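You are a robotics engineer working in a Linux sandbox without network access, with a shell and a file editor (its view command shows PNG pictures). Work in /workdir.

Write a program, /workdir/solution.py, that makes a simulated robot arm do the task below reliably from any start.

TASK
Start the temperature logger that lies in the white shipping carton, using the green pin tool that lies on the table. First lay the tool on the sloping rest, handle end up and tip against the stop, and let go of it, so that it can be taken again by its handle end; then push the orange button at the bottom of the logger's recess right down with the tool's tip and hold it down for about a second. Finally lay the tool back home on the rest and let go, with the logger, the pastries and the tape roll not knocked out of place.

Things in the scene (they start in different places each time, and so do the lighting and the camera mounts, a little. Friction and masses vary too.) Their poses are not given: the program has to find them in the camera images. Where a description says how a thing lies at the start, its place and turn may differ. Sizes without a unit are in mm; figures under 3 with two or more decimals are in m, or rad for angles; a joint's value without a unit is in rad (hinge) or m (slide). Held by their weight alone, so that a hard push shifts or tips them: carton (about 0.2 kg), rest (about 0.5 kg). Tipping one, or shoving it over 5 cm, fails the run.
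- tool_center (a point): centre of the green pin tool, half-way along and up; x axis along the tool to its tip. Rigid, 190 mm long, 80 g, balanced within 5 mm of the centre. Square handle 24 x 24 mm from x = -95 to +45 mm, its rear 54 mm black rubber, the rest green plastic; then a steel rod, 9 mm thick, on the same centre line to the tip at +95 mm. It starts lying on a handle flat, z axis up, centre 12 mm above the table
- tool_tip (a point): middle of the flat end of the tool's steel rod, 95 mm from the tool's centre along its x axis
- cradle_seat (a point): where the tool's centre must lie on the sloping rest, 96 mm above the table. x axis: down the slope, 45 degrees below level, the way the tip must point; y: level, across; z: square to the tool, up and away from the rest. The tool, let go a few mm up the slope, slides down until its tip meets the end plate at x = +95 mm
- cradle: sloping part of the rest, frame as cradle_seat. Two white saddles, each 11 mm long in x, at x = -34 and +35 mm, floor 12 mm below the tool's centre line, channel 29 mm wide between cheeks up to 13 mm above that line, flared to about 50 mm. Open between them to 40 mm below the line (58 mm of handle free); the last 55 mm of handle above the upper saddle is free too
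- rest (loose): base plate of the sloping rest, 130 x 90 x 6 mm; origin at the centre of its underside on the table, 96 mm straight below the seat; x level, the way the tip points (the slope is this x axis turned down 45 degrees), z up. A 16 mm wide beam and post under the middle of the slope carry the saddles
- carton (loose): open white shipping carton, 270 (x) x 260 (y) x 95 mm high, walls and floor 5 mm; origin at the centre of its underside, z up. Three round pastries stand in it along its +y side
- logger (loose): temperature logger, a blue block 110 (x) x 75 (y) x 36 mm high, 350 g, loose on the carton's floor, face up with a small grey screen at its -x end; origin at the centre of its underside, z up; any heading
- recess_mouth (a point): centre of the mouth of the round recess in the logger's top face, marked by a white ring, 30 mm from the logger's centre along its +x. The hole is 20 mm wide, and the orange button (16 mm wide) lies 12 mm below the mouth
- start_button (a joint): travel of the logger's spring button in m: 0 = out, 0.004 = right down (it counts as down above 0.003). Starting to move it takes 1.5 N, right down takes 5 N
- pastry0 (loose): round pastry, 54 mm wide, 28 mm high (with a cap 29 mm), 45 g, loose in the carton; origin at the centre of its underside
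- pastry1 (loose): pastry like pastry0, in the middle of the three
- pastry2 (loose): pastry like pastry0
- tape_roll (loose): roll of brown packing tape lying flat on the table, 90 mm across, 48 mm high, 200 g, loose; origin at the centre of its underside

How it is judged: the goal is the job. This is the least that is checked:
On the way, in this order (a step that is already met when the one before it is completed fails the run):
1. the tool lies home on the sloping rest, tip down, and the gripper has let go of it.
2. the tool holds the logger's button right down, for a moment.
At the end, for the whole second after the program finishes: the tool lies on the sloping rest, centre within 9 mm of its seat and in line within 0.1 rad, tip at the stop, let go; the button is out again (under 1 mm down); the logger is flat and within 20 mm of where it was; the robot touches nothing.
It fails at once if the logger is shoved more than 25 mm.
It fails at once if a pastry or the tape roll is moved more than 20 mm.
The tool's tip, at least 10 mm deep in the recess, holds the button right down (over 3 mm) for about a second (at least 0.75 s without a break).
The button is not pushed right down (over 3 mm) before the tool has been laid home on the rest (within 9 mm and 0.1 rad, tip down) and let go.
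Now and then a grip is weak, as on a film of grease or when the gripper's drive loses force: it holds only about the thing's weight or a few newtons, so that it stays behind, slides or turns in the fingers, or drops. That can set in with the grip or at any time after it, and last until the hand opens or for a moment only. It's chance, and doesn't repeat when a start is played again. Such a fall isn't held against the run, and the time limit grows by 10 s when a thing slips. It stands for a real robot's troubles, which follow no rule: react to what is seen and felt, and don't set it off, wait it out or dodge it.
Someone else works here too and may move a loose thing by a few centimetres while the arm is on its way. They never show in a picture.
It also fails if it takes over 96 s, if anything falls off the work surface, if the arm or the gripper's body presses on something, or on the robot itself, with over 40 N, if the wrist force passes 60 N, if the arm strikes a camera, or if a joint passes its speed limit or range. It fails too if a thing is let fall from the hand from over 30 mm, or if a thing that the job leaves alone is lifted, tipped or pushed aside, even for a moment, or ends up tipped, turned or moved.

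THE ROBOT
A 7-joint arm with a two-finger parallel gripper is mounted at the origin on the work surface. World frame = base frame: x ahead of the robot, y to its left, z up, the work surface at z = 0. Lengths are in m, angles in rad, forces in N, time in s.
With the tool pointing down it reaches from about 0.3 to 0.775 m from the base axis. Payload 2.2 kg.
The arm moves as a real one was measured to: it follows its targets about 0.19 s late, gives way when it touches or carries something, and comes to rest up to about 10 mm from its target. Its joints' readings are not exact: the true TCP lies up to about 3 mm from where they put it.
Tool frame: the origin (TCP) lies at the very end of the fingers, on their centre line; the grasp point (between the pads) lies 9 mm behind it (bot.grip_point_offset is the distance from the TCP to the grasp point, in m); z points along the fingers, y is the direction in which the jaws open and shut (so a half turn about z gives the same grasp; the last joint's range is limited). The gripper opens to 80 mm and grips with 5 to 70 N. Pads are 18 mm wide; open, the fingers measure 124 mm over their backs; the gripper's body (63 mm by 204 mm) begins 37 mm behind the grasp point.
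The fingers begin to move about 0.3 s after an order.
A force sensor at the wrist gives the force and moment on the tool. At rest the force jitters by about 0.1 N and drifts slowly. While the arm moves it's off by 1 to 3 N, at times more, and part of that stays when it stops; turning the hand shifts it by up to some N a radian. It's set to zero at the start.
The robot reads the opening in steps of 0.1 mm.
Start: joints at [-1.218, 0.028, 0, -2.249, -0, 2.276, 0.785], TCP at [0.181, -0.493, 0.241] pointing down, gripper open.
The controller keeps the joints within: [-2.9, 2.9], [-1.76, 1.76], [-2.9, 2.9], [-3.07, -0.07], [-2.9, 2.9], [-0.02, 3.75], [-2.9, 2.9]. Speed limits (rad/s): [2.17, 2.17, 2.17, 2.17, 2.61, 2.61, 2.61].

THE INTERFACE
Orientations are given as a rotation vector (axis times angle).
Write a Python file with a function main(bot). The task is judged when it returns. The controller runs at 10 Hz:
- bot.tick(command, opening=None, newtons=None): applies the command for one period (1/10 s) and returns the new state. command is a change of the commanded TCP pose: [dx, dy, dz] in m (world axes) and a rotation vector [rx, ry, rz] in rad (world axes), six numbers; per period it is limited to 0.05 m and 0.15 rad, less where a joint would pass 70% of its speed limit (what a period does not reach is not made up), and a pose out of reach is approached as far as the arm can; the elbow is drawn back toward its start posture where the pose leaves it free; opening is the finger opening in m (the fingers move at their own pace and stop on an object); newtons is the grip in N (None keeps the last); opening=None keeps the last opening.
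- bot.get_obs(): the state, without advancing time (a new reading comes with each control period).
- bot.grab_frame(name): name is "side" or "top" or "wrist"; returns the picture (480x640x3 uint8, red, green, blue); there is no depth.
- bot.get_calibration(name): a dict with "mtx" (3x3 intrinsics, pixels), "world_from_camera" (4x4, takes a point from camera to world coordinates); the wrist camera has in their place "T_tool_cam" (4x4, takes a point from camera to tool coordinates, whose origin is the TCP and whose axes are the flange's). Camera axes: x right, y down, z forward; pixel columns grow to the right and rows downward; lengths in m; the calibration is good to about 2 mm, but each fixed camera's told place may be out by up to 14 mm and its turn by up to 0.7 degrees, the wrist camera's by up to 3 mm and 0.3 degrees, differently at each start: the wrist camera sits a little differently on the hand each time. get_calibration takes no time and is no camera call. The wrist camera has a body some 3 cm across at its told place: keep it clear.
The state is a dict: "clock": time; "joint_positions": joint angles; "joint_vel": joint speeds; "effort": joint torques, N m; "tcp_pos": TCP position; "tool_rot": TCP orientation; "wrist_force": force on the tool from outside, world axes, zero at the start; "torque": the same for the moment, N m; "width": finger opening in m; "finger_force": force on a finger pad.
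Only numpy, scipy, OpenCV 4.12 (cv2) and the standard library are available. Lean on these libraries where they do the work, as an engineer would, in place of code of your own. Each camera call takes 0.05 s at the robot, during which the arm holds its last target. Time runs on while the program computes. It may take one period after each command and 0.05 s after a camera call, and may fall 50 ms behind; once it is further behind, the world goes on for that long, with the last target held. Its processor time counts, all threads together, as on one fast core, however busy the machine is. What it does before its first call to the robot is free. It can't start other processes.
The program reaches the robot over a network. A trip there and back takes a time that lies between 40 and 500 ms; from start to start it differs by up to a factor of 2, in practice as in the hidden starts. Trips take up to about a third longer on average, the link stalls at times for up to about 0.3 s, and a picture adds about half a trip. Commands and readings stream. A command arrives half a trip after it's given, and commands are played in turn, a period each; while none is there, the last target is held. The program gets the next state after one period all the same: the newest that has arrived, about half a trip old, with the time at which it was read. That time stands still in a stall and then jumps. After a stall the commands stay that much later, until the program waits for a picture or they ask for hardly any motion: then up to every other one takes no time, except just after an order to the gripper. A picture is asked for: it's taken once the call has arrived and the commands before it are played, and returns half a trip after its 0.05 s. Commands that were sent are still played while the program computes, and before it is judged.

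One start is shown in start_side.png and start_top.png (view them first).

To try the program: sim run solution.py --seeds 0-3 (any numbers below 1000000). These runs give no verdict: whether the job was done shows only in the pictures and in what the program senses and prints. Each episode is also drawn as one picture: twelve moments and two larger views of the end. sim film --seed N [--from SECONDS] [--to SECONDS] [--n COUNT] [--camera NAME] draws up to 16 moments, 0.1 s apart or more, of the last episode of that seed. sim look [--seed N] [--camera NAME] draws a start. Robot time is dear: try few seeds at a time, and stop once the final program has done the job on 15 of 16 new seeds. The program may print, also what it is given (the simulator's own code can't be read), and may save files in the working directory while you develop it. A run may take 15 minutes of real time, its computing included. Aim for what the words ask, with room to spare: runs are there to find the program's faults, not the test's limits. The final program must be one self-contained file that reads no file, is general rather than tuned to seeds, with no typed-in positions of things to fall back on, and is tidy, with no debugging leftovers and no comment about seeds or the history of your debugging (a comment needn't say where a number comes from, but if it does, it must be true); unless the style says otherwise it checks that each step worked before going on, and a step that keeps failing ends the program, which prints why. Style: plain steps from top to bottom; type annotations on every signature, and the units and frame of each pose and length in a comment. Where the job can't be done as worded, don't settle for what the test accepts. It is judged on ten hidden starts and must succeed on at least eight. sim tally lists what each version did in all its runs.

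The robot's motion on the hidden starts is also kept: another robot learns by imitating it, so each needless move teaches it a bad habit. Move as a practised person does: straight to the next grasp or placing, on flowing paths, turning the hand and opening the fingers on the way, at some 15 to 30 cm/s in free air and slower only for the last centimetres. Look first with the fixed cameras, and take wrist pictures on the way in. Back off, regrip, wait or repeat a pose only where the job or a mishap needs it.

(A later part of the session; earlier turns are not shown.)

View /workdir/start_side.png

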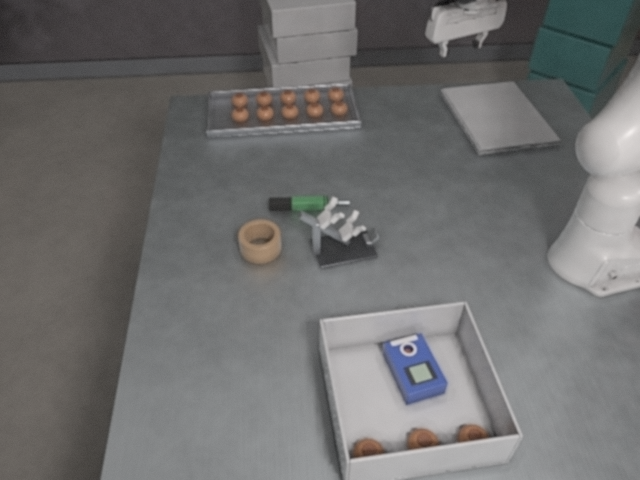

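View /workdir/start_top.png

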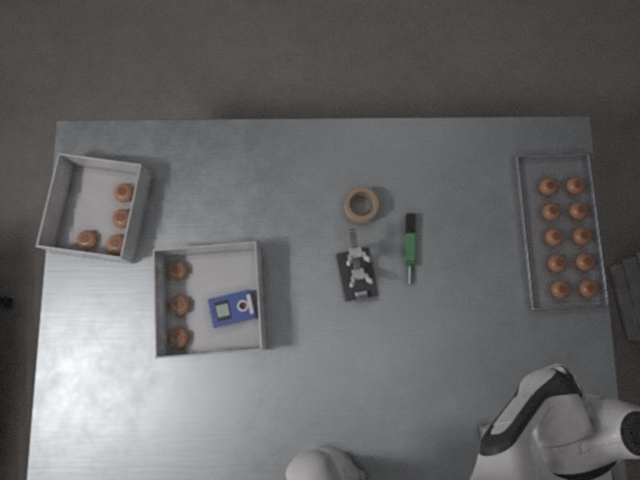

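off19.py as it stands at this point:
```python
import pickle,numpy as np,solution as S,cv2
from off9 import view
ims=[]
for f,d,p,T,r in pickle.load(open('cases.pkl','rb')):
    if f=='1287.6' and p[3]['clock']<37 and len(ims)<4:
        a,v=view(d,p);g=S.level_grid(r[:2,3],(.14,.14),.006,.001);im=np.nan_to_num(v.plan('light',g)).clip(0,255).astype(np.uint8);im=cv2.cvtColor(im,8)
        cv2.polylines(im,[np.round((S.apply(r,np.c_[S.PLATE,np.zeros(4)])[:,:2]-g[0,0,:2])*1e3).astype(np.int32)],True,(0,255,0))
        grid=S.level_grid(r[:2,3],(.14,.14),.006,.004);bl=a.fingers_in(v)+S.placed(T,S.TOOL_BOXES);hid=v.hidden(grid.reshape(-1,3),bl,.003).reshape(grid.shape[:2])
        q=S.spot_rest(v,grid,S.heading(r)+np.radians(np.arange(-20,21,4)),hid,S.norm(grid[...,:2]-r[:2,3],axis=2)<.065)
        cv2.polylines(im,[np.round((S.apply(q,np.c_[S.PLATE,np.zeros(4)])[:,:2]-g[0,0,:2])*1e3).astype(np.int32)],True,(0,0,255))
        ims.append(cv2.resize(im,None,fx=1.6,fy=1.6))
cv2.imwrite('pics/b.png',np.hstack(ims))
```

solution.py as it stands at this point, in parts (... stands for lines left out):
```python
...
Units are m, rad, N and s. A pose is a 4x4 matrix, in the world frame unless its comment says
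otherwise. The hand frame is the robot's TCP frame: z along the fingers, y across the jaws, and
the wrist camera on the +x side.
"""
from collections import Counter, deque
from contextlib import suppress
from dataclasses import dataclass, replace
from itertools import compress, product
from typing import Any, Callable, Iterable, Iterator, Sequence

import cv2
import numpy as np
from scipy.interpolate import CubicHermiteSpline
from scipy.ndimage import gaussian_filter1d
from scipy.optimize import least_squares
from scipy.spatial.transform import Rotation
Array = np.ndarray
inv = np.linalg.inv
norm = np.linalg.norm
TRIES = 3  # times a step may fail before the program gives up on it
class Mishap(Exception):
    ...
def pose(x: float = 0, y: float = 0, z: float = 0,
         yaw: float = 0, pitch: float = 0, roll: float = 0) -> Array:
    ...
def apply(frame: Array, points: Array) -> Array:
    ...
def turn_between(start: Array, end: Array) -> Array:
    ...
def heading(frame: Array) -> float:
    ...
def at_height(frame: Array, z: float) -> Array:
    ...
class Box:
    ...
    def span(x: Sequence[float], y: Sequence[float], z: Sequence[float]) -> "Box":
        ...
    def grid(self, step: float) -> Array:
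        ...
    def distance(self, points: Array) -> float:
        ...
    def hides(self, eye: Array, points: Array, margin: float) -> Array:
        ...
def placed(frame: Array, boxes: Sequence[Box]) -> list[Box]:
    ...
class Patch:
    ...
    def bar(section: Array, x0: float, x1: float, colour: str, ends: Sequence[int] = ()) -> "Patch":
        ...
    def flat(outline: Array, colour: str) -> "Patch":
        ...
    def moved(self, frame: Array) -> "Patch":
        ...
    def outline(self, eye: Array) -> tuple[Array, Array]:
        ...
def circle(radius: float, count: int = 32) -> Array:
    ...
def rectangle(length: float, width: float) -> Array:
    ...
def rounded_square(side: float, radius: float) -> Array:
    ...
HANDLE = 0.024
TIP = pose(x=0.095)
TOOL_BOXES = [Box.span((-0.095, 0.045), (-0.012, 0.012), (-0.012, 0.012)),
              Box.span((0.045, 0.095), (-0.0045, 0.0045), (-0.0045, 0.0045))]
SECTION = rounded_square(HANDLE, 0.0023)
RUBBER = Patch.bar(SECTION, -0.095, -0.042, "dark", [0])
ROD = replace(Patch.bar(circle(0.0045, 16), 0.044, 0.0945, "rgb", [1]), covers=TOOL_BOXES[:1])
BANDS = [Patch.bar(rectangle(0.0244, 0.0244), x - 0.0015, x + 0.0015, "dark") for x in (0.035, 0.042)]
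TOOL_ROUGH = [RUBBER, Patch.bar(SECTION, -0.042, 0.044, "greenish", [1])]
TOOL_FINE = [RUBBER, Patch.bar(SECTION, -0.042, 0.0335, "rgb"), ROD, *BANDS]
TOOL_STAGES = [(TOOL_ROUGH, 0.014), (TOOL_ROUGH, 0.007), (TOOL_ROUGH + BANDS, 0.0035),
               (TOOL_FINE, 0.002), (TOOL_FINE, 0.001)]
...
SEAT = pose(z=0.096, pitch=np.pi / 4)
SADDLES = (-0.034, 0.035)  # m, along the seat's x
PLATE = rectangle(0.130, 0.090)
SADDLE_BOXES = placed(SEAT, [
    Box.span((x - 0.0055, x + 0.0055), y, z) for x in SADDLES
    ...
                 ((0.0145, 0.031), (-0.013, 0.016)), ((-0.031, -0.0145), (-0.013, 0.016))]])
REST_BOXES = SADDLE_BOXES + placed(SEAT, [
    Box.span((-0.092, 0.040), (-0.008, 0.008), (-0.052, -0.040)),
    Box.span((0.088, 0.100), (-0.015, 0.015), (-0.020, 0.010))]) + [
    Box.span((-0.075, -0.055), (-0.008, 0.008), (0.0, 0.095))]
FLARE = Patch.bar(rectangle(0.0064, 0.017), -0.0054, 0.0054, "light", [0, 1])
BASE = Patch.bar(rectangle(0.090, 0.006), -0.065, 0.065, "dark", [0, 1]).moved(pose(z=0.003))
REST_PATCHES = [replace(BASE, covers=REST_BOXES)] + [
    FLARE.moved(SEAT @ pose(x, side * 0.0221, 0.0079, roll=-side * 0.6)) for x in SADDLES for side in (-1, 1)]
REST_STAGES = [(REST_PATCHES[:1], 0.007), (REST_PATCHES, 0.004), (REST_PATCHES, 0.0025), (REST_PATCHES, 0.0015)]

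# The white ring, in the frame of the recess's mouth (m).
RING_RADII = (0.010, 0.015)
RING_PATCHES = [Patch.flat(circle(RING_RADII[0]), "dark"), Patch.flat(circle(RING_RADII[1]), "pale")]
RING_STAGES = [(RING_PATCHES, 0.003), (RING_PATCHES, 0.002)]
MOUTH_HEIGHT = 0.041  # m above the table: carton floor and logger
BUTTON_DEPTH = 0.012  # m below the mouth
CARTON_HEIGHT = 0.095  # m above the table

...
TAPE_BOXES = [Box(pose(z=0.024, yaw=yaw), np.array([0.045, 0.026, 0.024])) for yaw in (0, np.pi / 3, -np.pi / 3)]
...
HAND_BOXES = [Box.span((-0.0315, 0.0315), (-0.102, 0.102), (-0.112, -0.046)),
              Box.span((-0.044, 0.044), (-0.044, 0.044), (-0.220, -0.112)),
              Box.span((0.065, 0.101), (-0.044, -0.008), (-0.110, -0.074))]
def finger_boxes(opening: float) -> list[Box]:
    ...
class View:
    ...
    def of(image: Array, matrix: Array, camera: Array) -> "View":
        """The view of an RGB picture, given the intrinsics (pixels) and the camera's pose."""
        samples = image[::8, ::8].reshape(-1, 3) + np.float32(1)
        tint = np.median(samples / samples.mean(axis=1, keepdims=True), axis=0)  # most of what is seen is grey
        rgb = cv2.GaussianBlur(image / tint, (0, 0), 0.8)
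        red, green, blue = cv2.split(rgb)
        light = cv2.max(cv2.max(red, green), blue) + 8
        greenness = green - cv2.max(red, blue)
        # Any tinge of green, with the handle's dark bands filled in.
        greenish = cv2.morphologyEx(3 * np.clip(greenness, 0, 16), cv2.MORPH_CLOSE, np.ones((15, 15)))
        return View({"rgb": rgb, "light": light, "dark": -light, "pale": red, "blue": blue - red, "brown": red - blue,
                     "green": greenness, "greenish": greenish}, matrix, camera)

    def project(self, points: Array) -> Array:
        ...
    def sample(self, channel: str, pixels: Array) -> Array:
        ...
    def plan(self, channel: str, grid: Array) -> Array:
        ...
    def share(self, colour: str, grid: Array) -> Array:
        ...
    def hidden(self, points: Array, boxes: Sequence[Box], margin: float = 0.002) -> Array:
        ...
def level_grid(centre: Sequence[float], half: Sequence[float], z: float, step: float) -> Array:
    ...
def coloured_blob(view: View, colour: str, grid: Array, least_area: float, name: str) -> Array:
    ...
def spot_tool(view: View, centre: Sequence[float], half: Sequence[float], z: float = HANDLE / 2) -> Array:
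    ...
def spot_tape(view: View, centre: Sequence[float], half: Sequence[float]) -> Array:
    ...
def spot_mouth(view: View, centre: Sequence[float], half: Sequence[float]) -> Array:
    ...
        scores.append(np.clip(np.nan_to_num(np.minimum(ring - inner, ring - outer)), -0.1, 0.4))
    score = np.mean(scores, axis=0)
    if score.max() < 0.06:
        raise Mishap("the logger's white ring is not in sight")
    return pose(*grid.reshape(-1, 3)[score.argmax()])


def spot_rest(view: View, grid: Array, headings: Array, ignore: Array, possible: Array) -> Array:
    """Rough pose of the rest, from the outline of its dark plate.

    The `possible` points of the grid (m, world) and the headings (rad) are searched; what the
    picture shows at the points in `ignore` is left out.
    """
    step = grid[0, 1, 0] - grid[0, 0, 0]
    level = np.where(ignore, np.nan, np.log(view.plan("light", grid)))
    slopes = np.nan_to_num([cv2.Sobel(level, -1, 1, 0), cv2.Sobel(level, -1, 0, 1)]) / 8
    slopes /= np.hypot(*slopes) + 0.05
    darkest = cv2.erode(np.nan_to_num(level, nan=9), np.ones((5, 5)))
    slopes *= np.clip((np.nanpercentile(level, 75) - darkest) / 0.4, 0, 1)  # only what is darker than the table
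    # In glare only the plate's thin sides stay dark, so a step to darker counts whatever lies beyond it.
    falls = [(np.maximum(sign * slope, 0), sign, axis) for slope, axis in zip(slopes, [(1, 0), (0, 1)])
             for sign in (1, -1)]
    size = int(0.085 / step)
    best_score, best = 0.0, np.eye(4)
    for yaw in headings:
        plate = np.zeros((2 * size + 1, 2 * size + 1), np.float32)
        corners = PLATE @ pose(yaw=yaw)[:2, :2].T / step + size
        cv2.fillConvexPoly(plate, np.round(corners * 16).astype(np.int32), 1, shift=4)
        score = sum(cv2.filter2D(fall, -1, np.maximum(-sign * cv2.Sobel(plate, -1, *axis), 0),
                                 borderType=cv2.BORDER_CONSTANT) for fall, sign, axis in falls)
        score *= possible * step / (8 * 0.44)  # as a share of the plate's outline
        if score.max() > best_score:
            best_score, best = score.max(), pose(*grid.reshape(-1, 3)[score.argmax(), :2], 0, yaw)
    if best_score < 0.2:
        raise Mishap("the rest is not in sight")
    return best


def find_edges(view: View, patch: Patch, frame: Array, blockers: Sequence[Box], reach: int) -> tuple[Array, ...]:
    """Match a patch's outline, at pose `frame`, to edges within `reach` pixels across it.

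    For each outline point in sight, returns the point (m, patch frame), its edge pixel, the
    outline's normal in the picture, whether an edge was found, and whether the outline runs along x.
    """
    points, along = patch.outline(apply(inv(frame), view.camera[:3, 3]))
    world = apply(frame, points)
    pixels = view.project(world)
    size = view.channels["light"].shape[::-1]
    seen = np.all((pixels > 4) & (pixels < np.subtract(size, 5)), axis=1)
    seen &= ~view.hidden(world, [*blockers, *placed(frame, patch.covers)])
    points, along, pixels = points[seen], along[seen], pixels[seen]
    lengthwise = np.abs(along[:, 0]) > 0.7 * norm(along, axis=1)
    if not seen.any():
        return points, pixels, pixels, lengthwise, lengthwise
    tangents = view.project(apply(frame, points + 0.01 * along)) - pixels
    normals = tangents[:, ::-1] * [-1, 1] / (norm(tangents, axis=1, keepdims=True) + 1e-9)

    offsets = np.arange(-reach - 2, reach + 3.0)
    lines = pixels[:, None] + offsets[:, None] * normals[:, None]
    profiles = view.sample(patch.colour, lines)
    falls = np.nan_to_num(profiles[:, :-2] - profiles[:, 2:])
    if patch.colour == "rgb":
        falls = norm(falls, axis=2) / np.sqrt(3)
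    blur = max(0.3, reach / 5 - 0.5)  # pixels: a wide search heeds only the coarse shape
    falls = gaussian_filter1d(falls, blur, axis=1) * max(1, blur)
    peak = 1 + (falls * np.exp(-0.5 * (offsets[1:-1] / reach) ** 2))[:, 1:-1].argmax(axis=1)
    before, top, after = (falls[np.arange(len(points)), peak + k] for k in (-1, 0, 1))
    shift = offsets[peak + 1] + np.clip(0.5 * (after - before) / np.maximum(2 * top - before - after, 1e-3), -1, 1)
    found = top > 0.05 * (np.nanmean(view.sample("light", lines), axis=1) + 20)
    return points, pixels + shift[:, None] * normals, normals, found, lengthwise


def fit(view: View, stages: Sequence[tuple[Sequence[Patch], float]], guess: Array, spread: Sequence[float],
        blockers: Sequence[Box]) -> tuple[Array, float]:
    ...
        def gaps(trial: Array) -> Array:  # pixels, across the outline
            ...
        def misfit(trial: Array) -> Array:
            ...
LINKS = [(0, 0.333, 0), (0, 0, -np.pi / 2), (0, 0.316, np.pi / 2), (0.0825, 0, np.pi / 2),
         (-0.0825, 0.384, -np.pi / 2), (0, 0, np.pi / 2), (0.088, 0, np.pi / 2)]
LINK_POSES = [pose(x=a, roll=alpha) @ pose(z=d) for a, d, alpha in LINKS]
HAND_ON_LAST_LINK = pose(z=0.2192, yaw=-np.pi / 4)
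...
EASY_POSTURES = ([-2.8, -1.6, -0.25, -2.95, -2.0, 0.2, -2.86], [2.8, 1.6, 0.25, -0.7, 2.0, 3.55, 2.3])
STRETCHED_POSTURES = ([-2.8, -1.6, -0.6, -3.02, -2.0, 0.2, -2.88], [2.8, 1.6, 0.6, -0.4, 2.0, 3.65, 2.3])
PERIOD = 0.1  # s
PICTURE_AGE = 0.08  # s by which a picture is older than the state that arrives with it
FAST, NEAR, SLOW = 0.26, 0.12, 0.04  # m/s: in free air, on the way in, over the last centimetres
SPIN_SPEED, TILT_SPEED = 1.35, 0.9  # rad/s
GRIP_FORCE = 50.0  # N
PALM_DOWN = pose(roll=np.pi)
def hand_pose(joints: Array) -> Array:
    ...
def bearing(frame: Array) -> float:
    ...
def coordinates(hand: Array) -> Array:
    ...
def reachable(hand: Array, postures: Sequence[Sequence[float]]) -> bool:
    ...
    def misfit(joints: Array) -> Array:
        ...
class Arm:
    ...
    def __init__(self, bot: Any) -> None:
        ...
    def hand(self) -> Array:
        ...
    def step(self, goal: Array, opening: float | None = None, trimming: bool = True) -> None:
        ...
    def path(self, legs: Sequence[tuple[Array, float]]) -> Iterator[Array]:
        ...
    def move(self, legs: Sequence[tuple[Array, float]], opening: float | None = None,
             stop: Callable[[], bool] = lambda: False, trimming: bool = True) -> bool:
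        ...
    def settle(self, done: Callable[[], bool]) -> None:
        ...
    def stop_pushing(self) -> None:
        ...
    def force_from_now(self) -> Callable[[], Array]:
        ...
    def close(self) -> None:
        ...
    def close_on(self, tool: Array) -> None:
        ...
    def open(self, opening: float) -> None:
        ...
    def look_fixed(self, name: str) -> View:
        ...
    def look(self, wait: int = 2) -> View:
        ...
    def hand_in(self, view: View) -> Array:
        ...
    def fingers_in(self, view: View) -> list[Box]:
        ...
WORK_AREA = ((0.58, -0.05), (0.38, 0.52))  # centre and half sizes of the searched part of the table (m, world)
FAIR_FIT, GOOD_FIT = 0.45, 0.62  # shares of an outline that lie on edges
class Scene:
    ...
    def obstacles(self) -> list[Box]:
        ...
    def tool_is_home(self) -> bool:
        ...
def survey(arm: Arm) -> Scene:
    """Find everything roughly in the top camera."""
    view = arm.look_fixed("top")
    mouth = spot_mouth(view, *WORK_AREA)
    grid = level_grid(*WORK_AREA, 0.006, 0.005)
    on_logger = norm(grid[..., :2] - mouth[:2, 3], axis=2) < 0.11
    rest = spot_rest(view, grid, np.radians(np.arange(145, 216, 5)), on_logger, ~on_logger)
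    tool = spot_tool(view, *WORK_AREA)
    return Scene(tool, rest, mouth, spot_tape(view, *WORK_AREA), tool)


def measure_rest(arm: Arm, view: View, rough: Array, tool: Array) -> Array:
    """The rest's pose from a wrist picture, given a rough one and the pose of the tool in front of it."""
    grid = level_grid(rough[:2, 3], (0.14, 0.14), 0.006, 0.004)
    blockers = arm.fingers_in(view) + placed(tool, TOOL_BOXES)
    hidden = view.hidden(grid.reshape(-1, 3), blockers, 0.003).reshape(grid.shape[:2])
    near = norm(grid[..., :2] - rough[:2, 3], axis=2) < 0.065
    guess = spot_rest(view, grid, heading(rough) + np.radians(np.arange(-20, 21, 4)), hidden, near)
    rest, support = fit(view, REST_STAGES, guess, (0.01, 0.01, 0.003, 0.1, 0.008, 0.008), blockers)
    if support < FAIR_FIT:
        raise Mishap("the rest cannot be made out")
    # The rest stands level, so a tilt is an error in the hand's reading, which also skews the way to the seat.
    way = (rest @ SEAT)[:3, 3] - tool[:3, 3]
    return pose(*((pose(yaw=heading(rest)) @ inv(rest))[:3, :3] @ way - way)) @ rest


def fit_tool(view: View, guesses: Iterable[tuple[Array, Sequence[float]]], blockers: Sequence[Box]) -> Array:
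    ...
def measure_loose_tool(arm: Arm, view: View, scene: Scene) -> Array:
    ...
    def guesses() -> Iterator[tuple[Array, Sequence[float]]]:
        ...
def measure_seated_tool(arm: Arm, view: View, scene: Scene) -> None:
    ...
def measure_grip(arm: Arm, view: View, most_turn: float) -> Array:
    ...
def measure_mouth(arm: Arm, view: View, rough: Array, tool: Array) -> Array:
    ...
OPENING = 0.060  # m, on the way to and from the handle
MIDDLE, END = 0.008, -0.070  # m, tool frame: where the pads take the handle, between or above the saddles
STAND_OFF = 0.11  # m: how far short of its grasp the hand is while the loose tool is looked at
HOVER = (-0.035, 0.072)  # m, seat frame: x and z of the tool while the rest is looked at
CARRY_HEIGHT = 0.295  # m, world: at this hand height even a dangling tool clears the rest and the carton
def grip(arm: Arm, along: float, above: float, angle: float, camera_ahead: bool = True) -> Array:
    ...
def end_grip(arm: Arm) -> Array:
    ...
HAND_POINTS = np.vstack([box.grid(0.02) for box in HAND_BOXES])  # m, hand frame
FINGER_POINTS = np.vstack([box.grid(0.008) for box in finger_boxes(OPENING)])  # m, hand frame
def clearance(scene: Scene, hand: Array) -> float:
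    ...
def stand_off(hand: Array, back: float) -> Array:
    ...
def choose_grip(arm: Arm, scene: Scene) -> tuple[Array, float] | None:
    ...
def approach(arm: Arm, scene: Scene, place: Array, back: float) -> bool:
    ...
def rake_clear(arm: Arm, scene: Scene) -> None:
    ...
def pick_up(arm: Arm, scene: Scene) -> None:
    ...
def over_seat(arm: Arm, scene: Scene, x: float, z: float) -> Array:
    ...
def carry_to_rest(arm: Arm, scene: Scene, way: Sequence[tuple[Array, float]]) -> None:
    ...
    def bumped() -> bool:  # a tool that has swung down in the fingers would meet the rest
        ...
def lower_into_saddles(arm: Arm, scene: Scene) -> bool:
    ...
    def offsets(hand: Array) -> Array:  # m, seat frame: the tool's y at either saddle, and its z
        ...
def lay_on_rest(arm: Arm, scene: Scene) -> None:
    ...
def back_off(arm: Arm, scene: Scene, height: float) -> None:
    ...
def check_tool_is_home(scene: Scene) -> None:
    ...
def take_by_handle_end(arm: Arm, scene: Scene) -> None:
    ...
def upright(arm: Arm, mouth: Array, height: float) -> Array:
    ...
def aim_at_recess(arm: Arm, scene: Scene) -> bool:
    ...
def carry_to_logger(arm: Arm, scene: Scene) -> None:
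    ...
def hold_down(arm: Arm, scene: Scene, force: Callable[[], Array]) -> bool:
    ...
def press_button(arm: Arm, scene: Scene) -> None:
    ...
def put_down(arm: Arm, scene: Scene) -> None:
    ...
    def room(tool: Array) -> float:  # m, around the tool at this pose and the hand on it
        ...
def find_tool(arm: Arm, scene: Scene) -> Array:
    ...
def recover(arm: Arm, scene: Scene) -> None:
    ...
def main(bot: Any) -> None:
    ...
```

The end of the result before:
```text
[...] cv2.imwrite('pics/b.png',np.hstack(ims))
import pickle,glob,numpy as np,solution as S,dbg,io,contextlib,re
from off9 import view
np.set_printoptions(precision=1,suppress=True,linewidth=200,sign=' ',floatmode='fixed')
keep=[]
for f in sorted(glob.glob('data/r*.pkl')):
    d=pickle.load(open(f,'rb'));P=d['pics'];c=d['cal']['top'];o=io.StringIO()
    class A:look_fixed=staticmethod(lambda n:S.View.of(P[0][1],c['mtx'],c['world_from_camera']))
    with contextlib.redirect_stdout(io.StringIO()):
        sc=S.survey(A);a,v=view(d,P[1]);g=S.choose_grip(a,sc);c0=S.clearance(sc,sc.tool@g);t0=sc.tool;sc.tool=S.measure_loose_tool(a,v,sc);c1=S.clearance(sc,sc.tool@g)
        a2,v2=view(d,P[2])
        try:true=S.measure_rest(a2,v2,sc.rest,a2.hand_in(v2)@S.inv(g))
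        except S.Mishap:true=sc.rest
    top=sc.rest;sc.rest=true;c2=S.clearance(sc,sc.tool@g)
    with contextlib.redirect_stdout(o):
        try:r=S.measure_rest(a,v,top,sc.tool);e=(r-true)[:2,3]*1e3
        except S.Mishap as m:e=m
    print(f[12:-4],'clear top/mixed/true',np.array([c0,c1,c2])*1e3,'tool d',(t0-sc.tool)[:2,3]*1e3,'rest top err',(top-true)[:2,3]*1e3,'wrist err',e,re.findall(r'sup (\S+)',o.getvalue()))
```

```bash
cd /workdir && python - <<'E'
s=open('solution.py').read()
old=s[s.index("REST_PATCHES = ["):s.index("\n# The white ring")]
new='''PLATE_PATCHES = [replace(BASE, covers=REST_BOXES)]
FLARES = [FLARE.moved(SEAT @ pose(x, side * 0.0221, 0.0079, roll=-side * 0.6)) for x in SADDLES for side in (-1, 1)]
REST_FINE = PLATE_PATCHES + [replace(flare, colour="rgb") for flare in FLARES]  # in glare the plate is the lighter
REST_STAGES = [(PLATE_PATCHES, 0.007), (PLATE_PATCHES + FLARES, 0.004), (REST_FINE, 0.0025), (REST_FINE, 0.0015)]
'''
open('solution.py','w').write(s.replace(old,new))
E
python off19.py | grep -v ' fit '; python - <<'E'
import pickle,cv2,numpy as np
ims=[p[1][:,:,::-1] for f,d,p,T,r in pickle.load(open('/workdir/cases.pkl','rb')) if f=='1287.6']
cv2.imwrite('/workdir/pics/a.png',np.vstack([np.hstack(ims[:3]),np.hstack(ims[3:6])]))
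E
```

View /workdir/pics/b.png

View /workdir/pics/a.png

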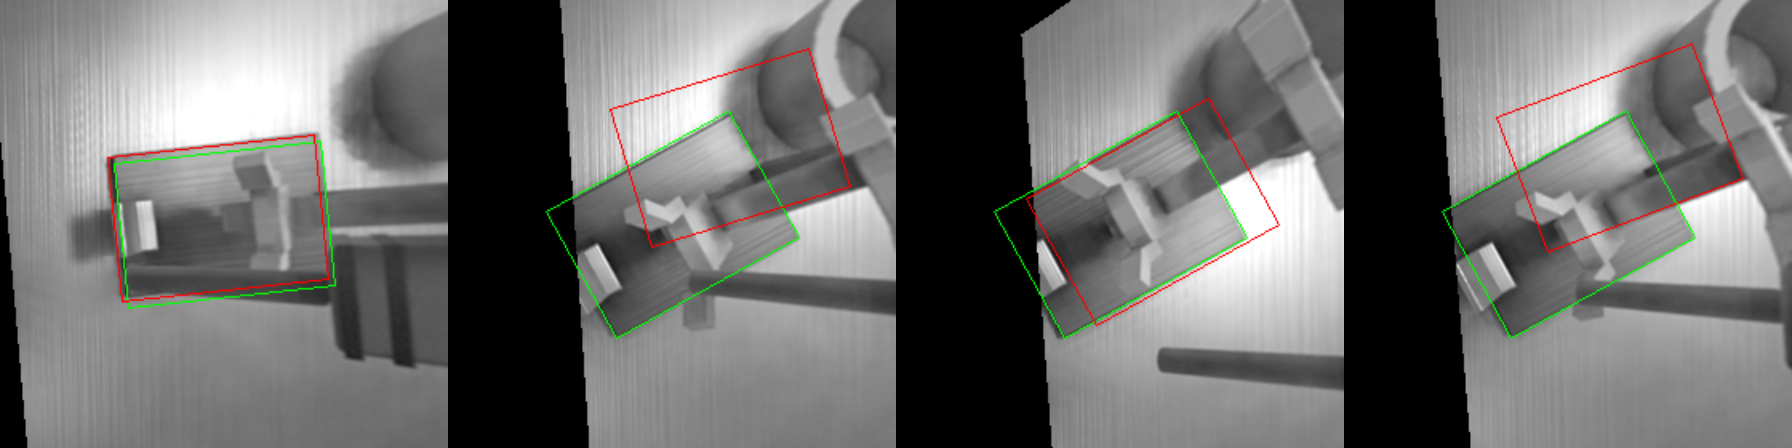

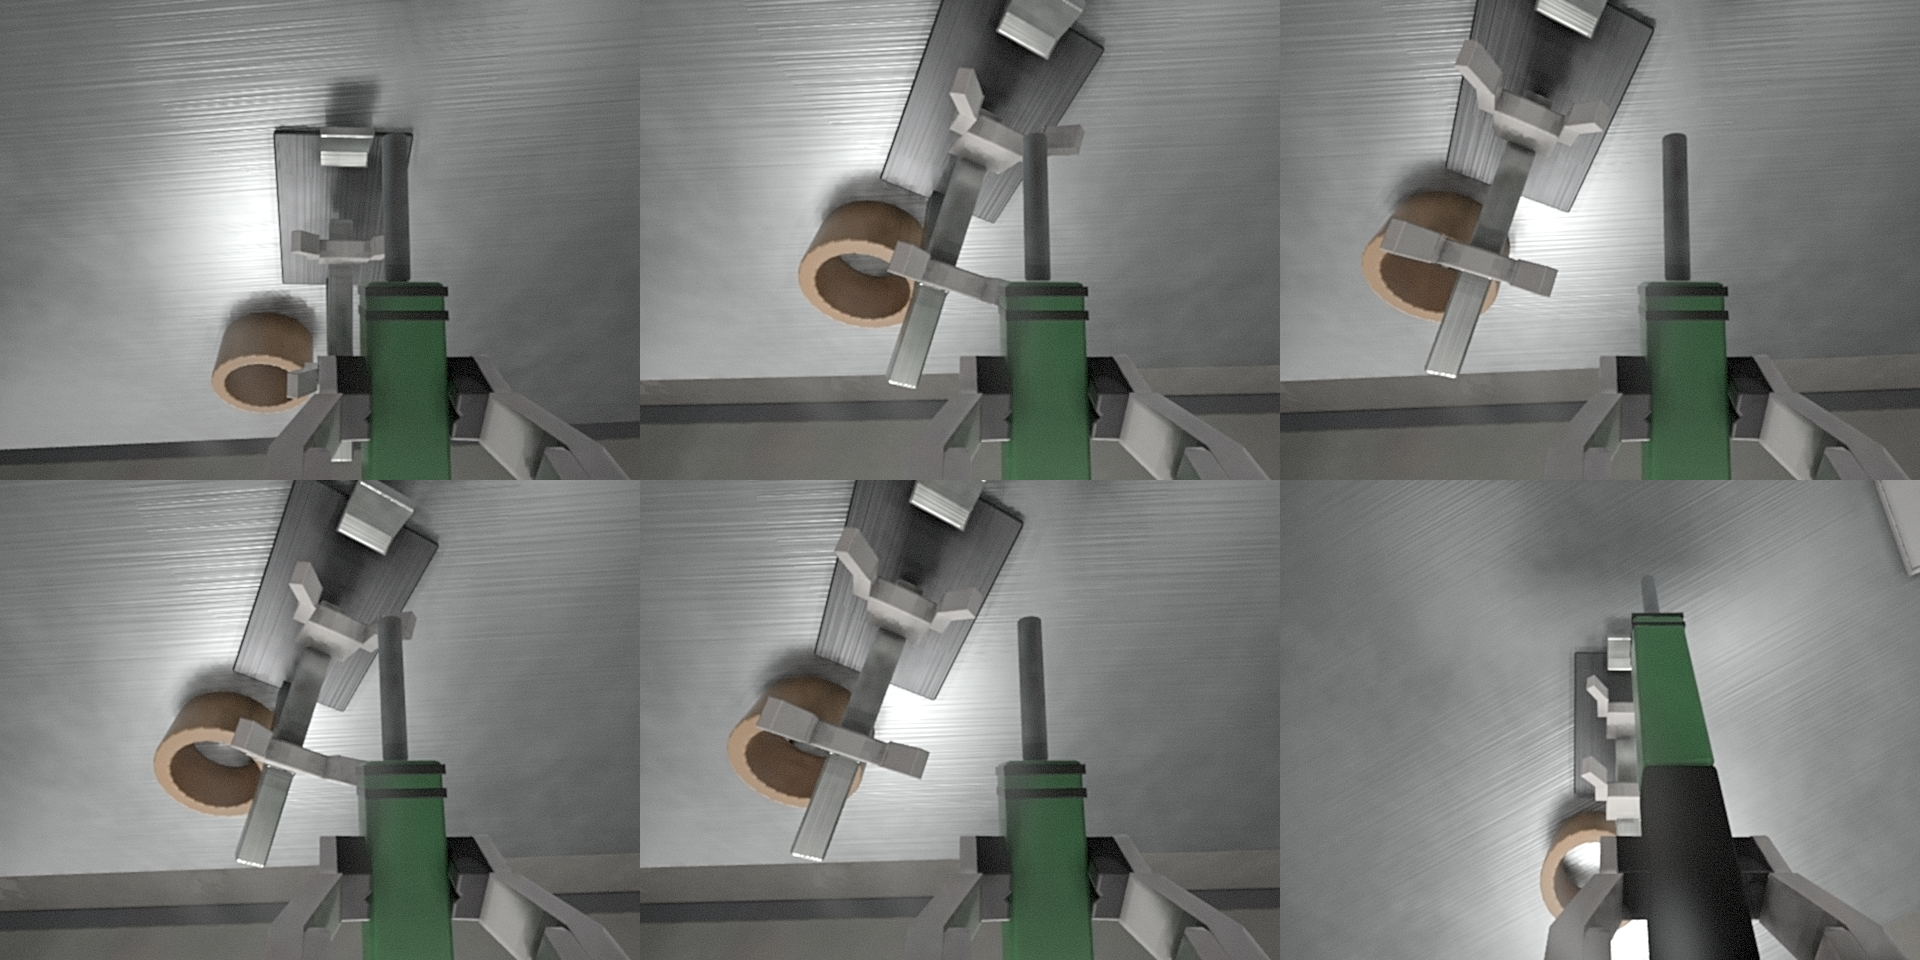

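```bash
cd /workdir && cp solution.py v5.py && python - <<'E'
s=open('solution.py').read()
old=s[s.index("def spot_rest("):s.index("def find_edges(")]
new='''def spot_rest(view: View, grid: Array, headings: Array, ignore: Array, possible: Array) -> Iterator[Array]:
    """Rough poses that the rest may have, the likeliest first, from the outline of its dark plate.

    The `possible` points of the grid (m, world) and the headings (rad) are searched; what the
    picture shows at the points in `ignore` is left out.
    """
    step = grid[0, 1, 0] - grid[0, 0, 0]
    level = np.where(ignore, np.nan, np.log(view.plan("darkest", grid)))
    slopes = np.nan_to_num([cv2.Sobel(level, -1, 1, 0), cv2.Sobel(level, -1, 0, 1)]) / 8
    slopes /= np.hypot(*slopes) + 0.05
    darkest = cv2.erode(np.nan_to_num(level, nan=9), np.ones((5, 5)))
    slopes *= np.clip((np.nanpercentile(level, 75) - darkest) / 0.4, 0, 1)  # only what is darker than the table
    # In glare only the plate's thin sides stay dark, so a step to darker counts whatever lies beyond it.
    falls = [(np.maximum(sign * slope, 0), sign, axis) for slope, axis in zip(slopes, [(1, 0), (0, 1)])
             for sign in (1, -1)]
    size = int(0.085 / step)
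    scores = []
    for yaw in headings:
        plate = np.zeros((2 * size + 1, 2 * size + 1), np.float32)
        corners = PLATE @ pose(yaw=yaw)[:2, :2].T / step + size
        cv2.fillConvexPoly(plate, np.round(corners * 16).astype(np.int32), 1, shift=4)
        scores.append(sum(cv2.filter2D(fall, -1, np.maximum(-sign * cv2.Sobel(plate, -1, *axis), 0),
                                       borderType=cv2.BORDER_CONSTANT) for fall, sign, axis in falls))
    score = np.max(scores, axis=0) * possible * step / (8 * 0.44)  # as a share of the plate's outline
    if score.max() < 0.2:
        raise Mishap("the rest is not in sight")
    while score.max() > 0.15:
        row, column = np.unravel_index(score.argmax(), score.shape)
        yield pose(*grid[row, column, :2], 0, headings[np.argmax([layer[row, column] for layer in scores])])
        score[norm(grid - grid[row, column], axis=2) < 0.013] = 0


'''
s=s.replace(old,new)
s=s.replace('''"green": greenness, "greenish": greenish}''','''"green": greenness, "greenish": greenish, "darkest": cv2.erode(light, np.ones((3, 3)))}''')
s=s.replace("rest = spot_rest(view, grid, np.radians(np.arange(145, 216, 5)), on_logger, ~on_logger)","rest = next(spot_rest(view, grid, np.radians(np.arange(145, 216, 5)), on_logger, ~on_logger))")
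old=s[s.index("    guess = spot_rest(view, grid, heading(rough)"):s.index("    # The rest stands level")]
new='''    fits = []
    for guess in islice(spot_rest(view, grid, heading(rough) + np.radians(np.arange(-20, 21, 4)), hidden, near), 6):
        fits.append(fit(view, REST_STAGES, guess, (0.01, 0.01, 0.003, 0.1, 0.008, 0.008), blockers))
        if fits[-1][1] > 0.72:
            break
    rest, support = max(fits, key=lambda entry: entry[1])
    if support < FAIR_FIT:
        raise Mishap("the rest cannot be made out")
'''
s=s.replace(old,new).replace("import compress, product","import compress, islice, product")
open('solution.py','w').write(s)
E
for k in 1 3 5 7; do sed -i "s/cv2.erode(light, np.ones(([0-9], [0-9])))/cv2.erode(light, np.ones(($k, $k)))/" solution.py; echo == $k; python off18.py | grep -v ' fit '|cut -c1-330; done
```

```text
== 1
1262.6 11  [-5.3 -1.5 -4.4 -1.4 -4.6 -1.4 -4.4 -1.4 -4.4 -1.4 -8.2 -1.8] ['0.75', '0.61', '0.23', '0.15', '0.93', '0.9', '0.93', '0.93', '0.61', '0.34', '0.2', '0.51', '0.12', '0.14']
1287.6 17  [ nan  nan -3.6 -5.3 -3.7 -5.3 -3.5 -5.3 -3.5 -5.3 -3.6 -5.3] ['0.27', '0.28', '0.22', '0.26', '0.29', '0.23', '0.76', '0.27', '0.78', '0.78', '0.16', '0.76', '0.21', '0.26', '0.27', '0.26', '0.76']
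69 [ 0.1  0.1  0.7  0.8] 0.08937785754830918
== 3
69 [ 0.0  0.2  0.8  0.9] 0.08714822932850241
== 5
69 [ 0.0  0.2  0.8  0.9] 0.08572995983091787
== 7
1262.6 11  [-5.3 -1.5 -4.3 -1.4 -6.7 -1.6 -5.5 -1.5 -4.4 -1.4 -4.4 -1.4] ['0.75', '0.93', '0.6', '0.23', '0.11', '0.56', '0.41', '0.09', '0.71', '0.23', '0.11', '0.18', '0.11', '0.29', '0.93', '0.61', '0.93']
1287.6 17  [ -3.7  -5.3  -3.6  -5.3 111.4  20.8  -3.5  -5.3  -3.5  -5.3  -3.6  -5.3] ['0.27', '0.26', '0.76', '0.76', '0.27', '0.19', '0.27', '0.67', '0.09', '0.19', '0.74', '0.76', '0.27', '0.76']
69 [ 0.0  0.2  0.7  0.8] 0.08883731593961351
```

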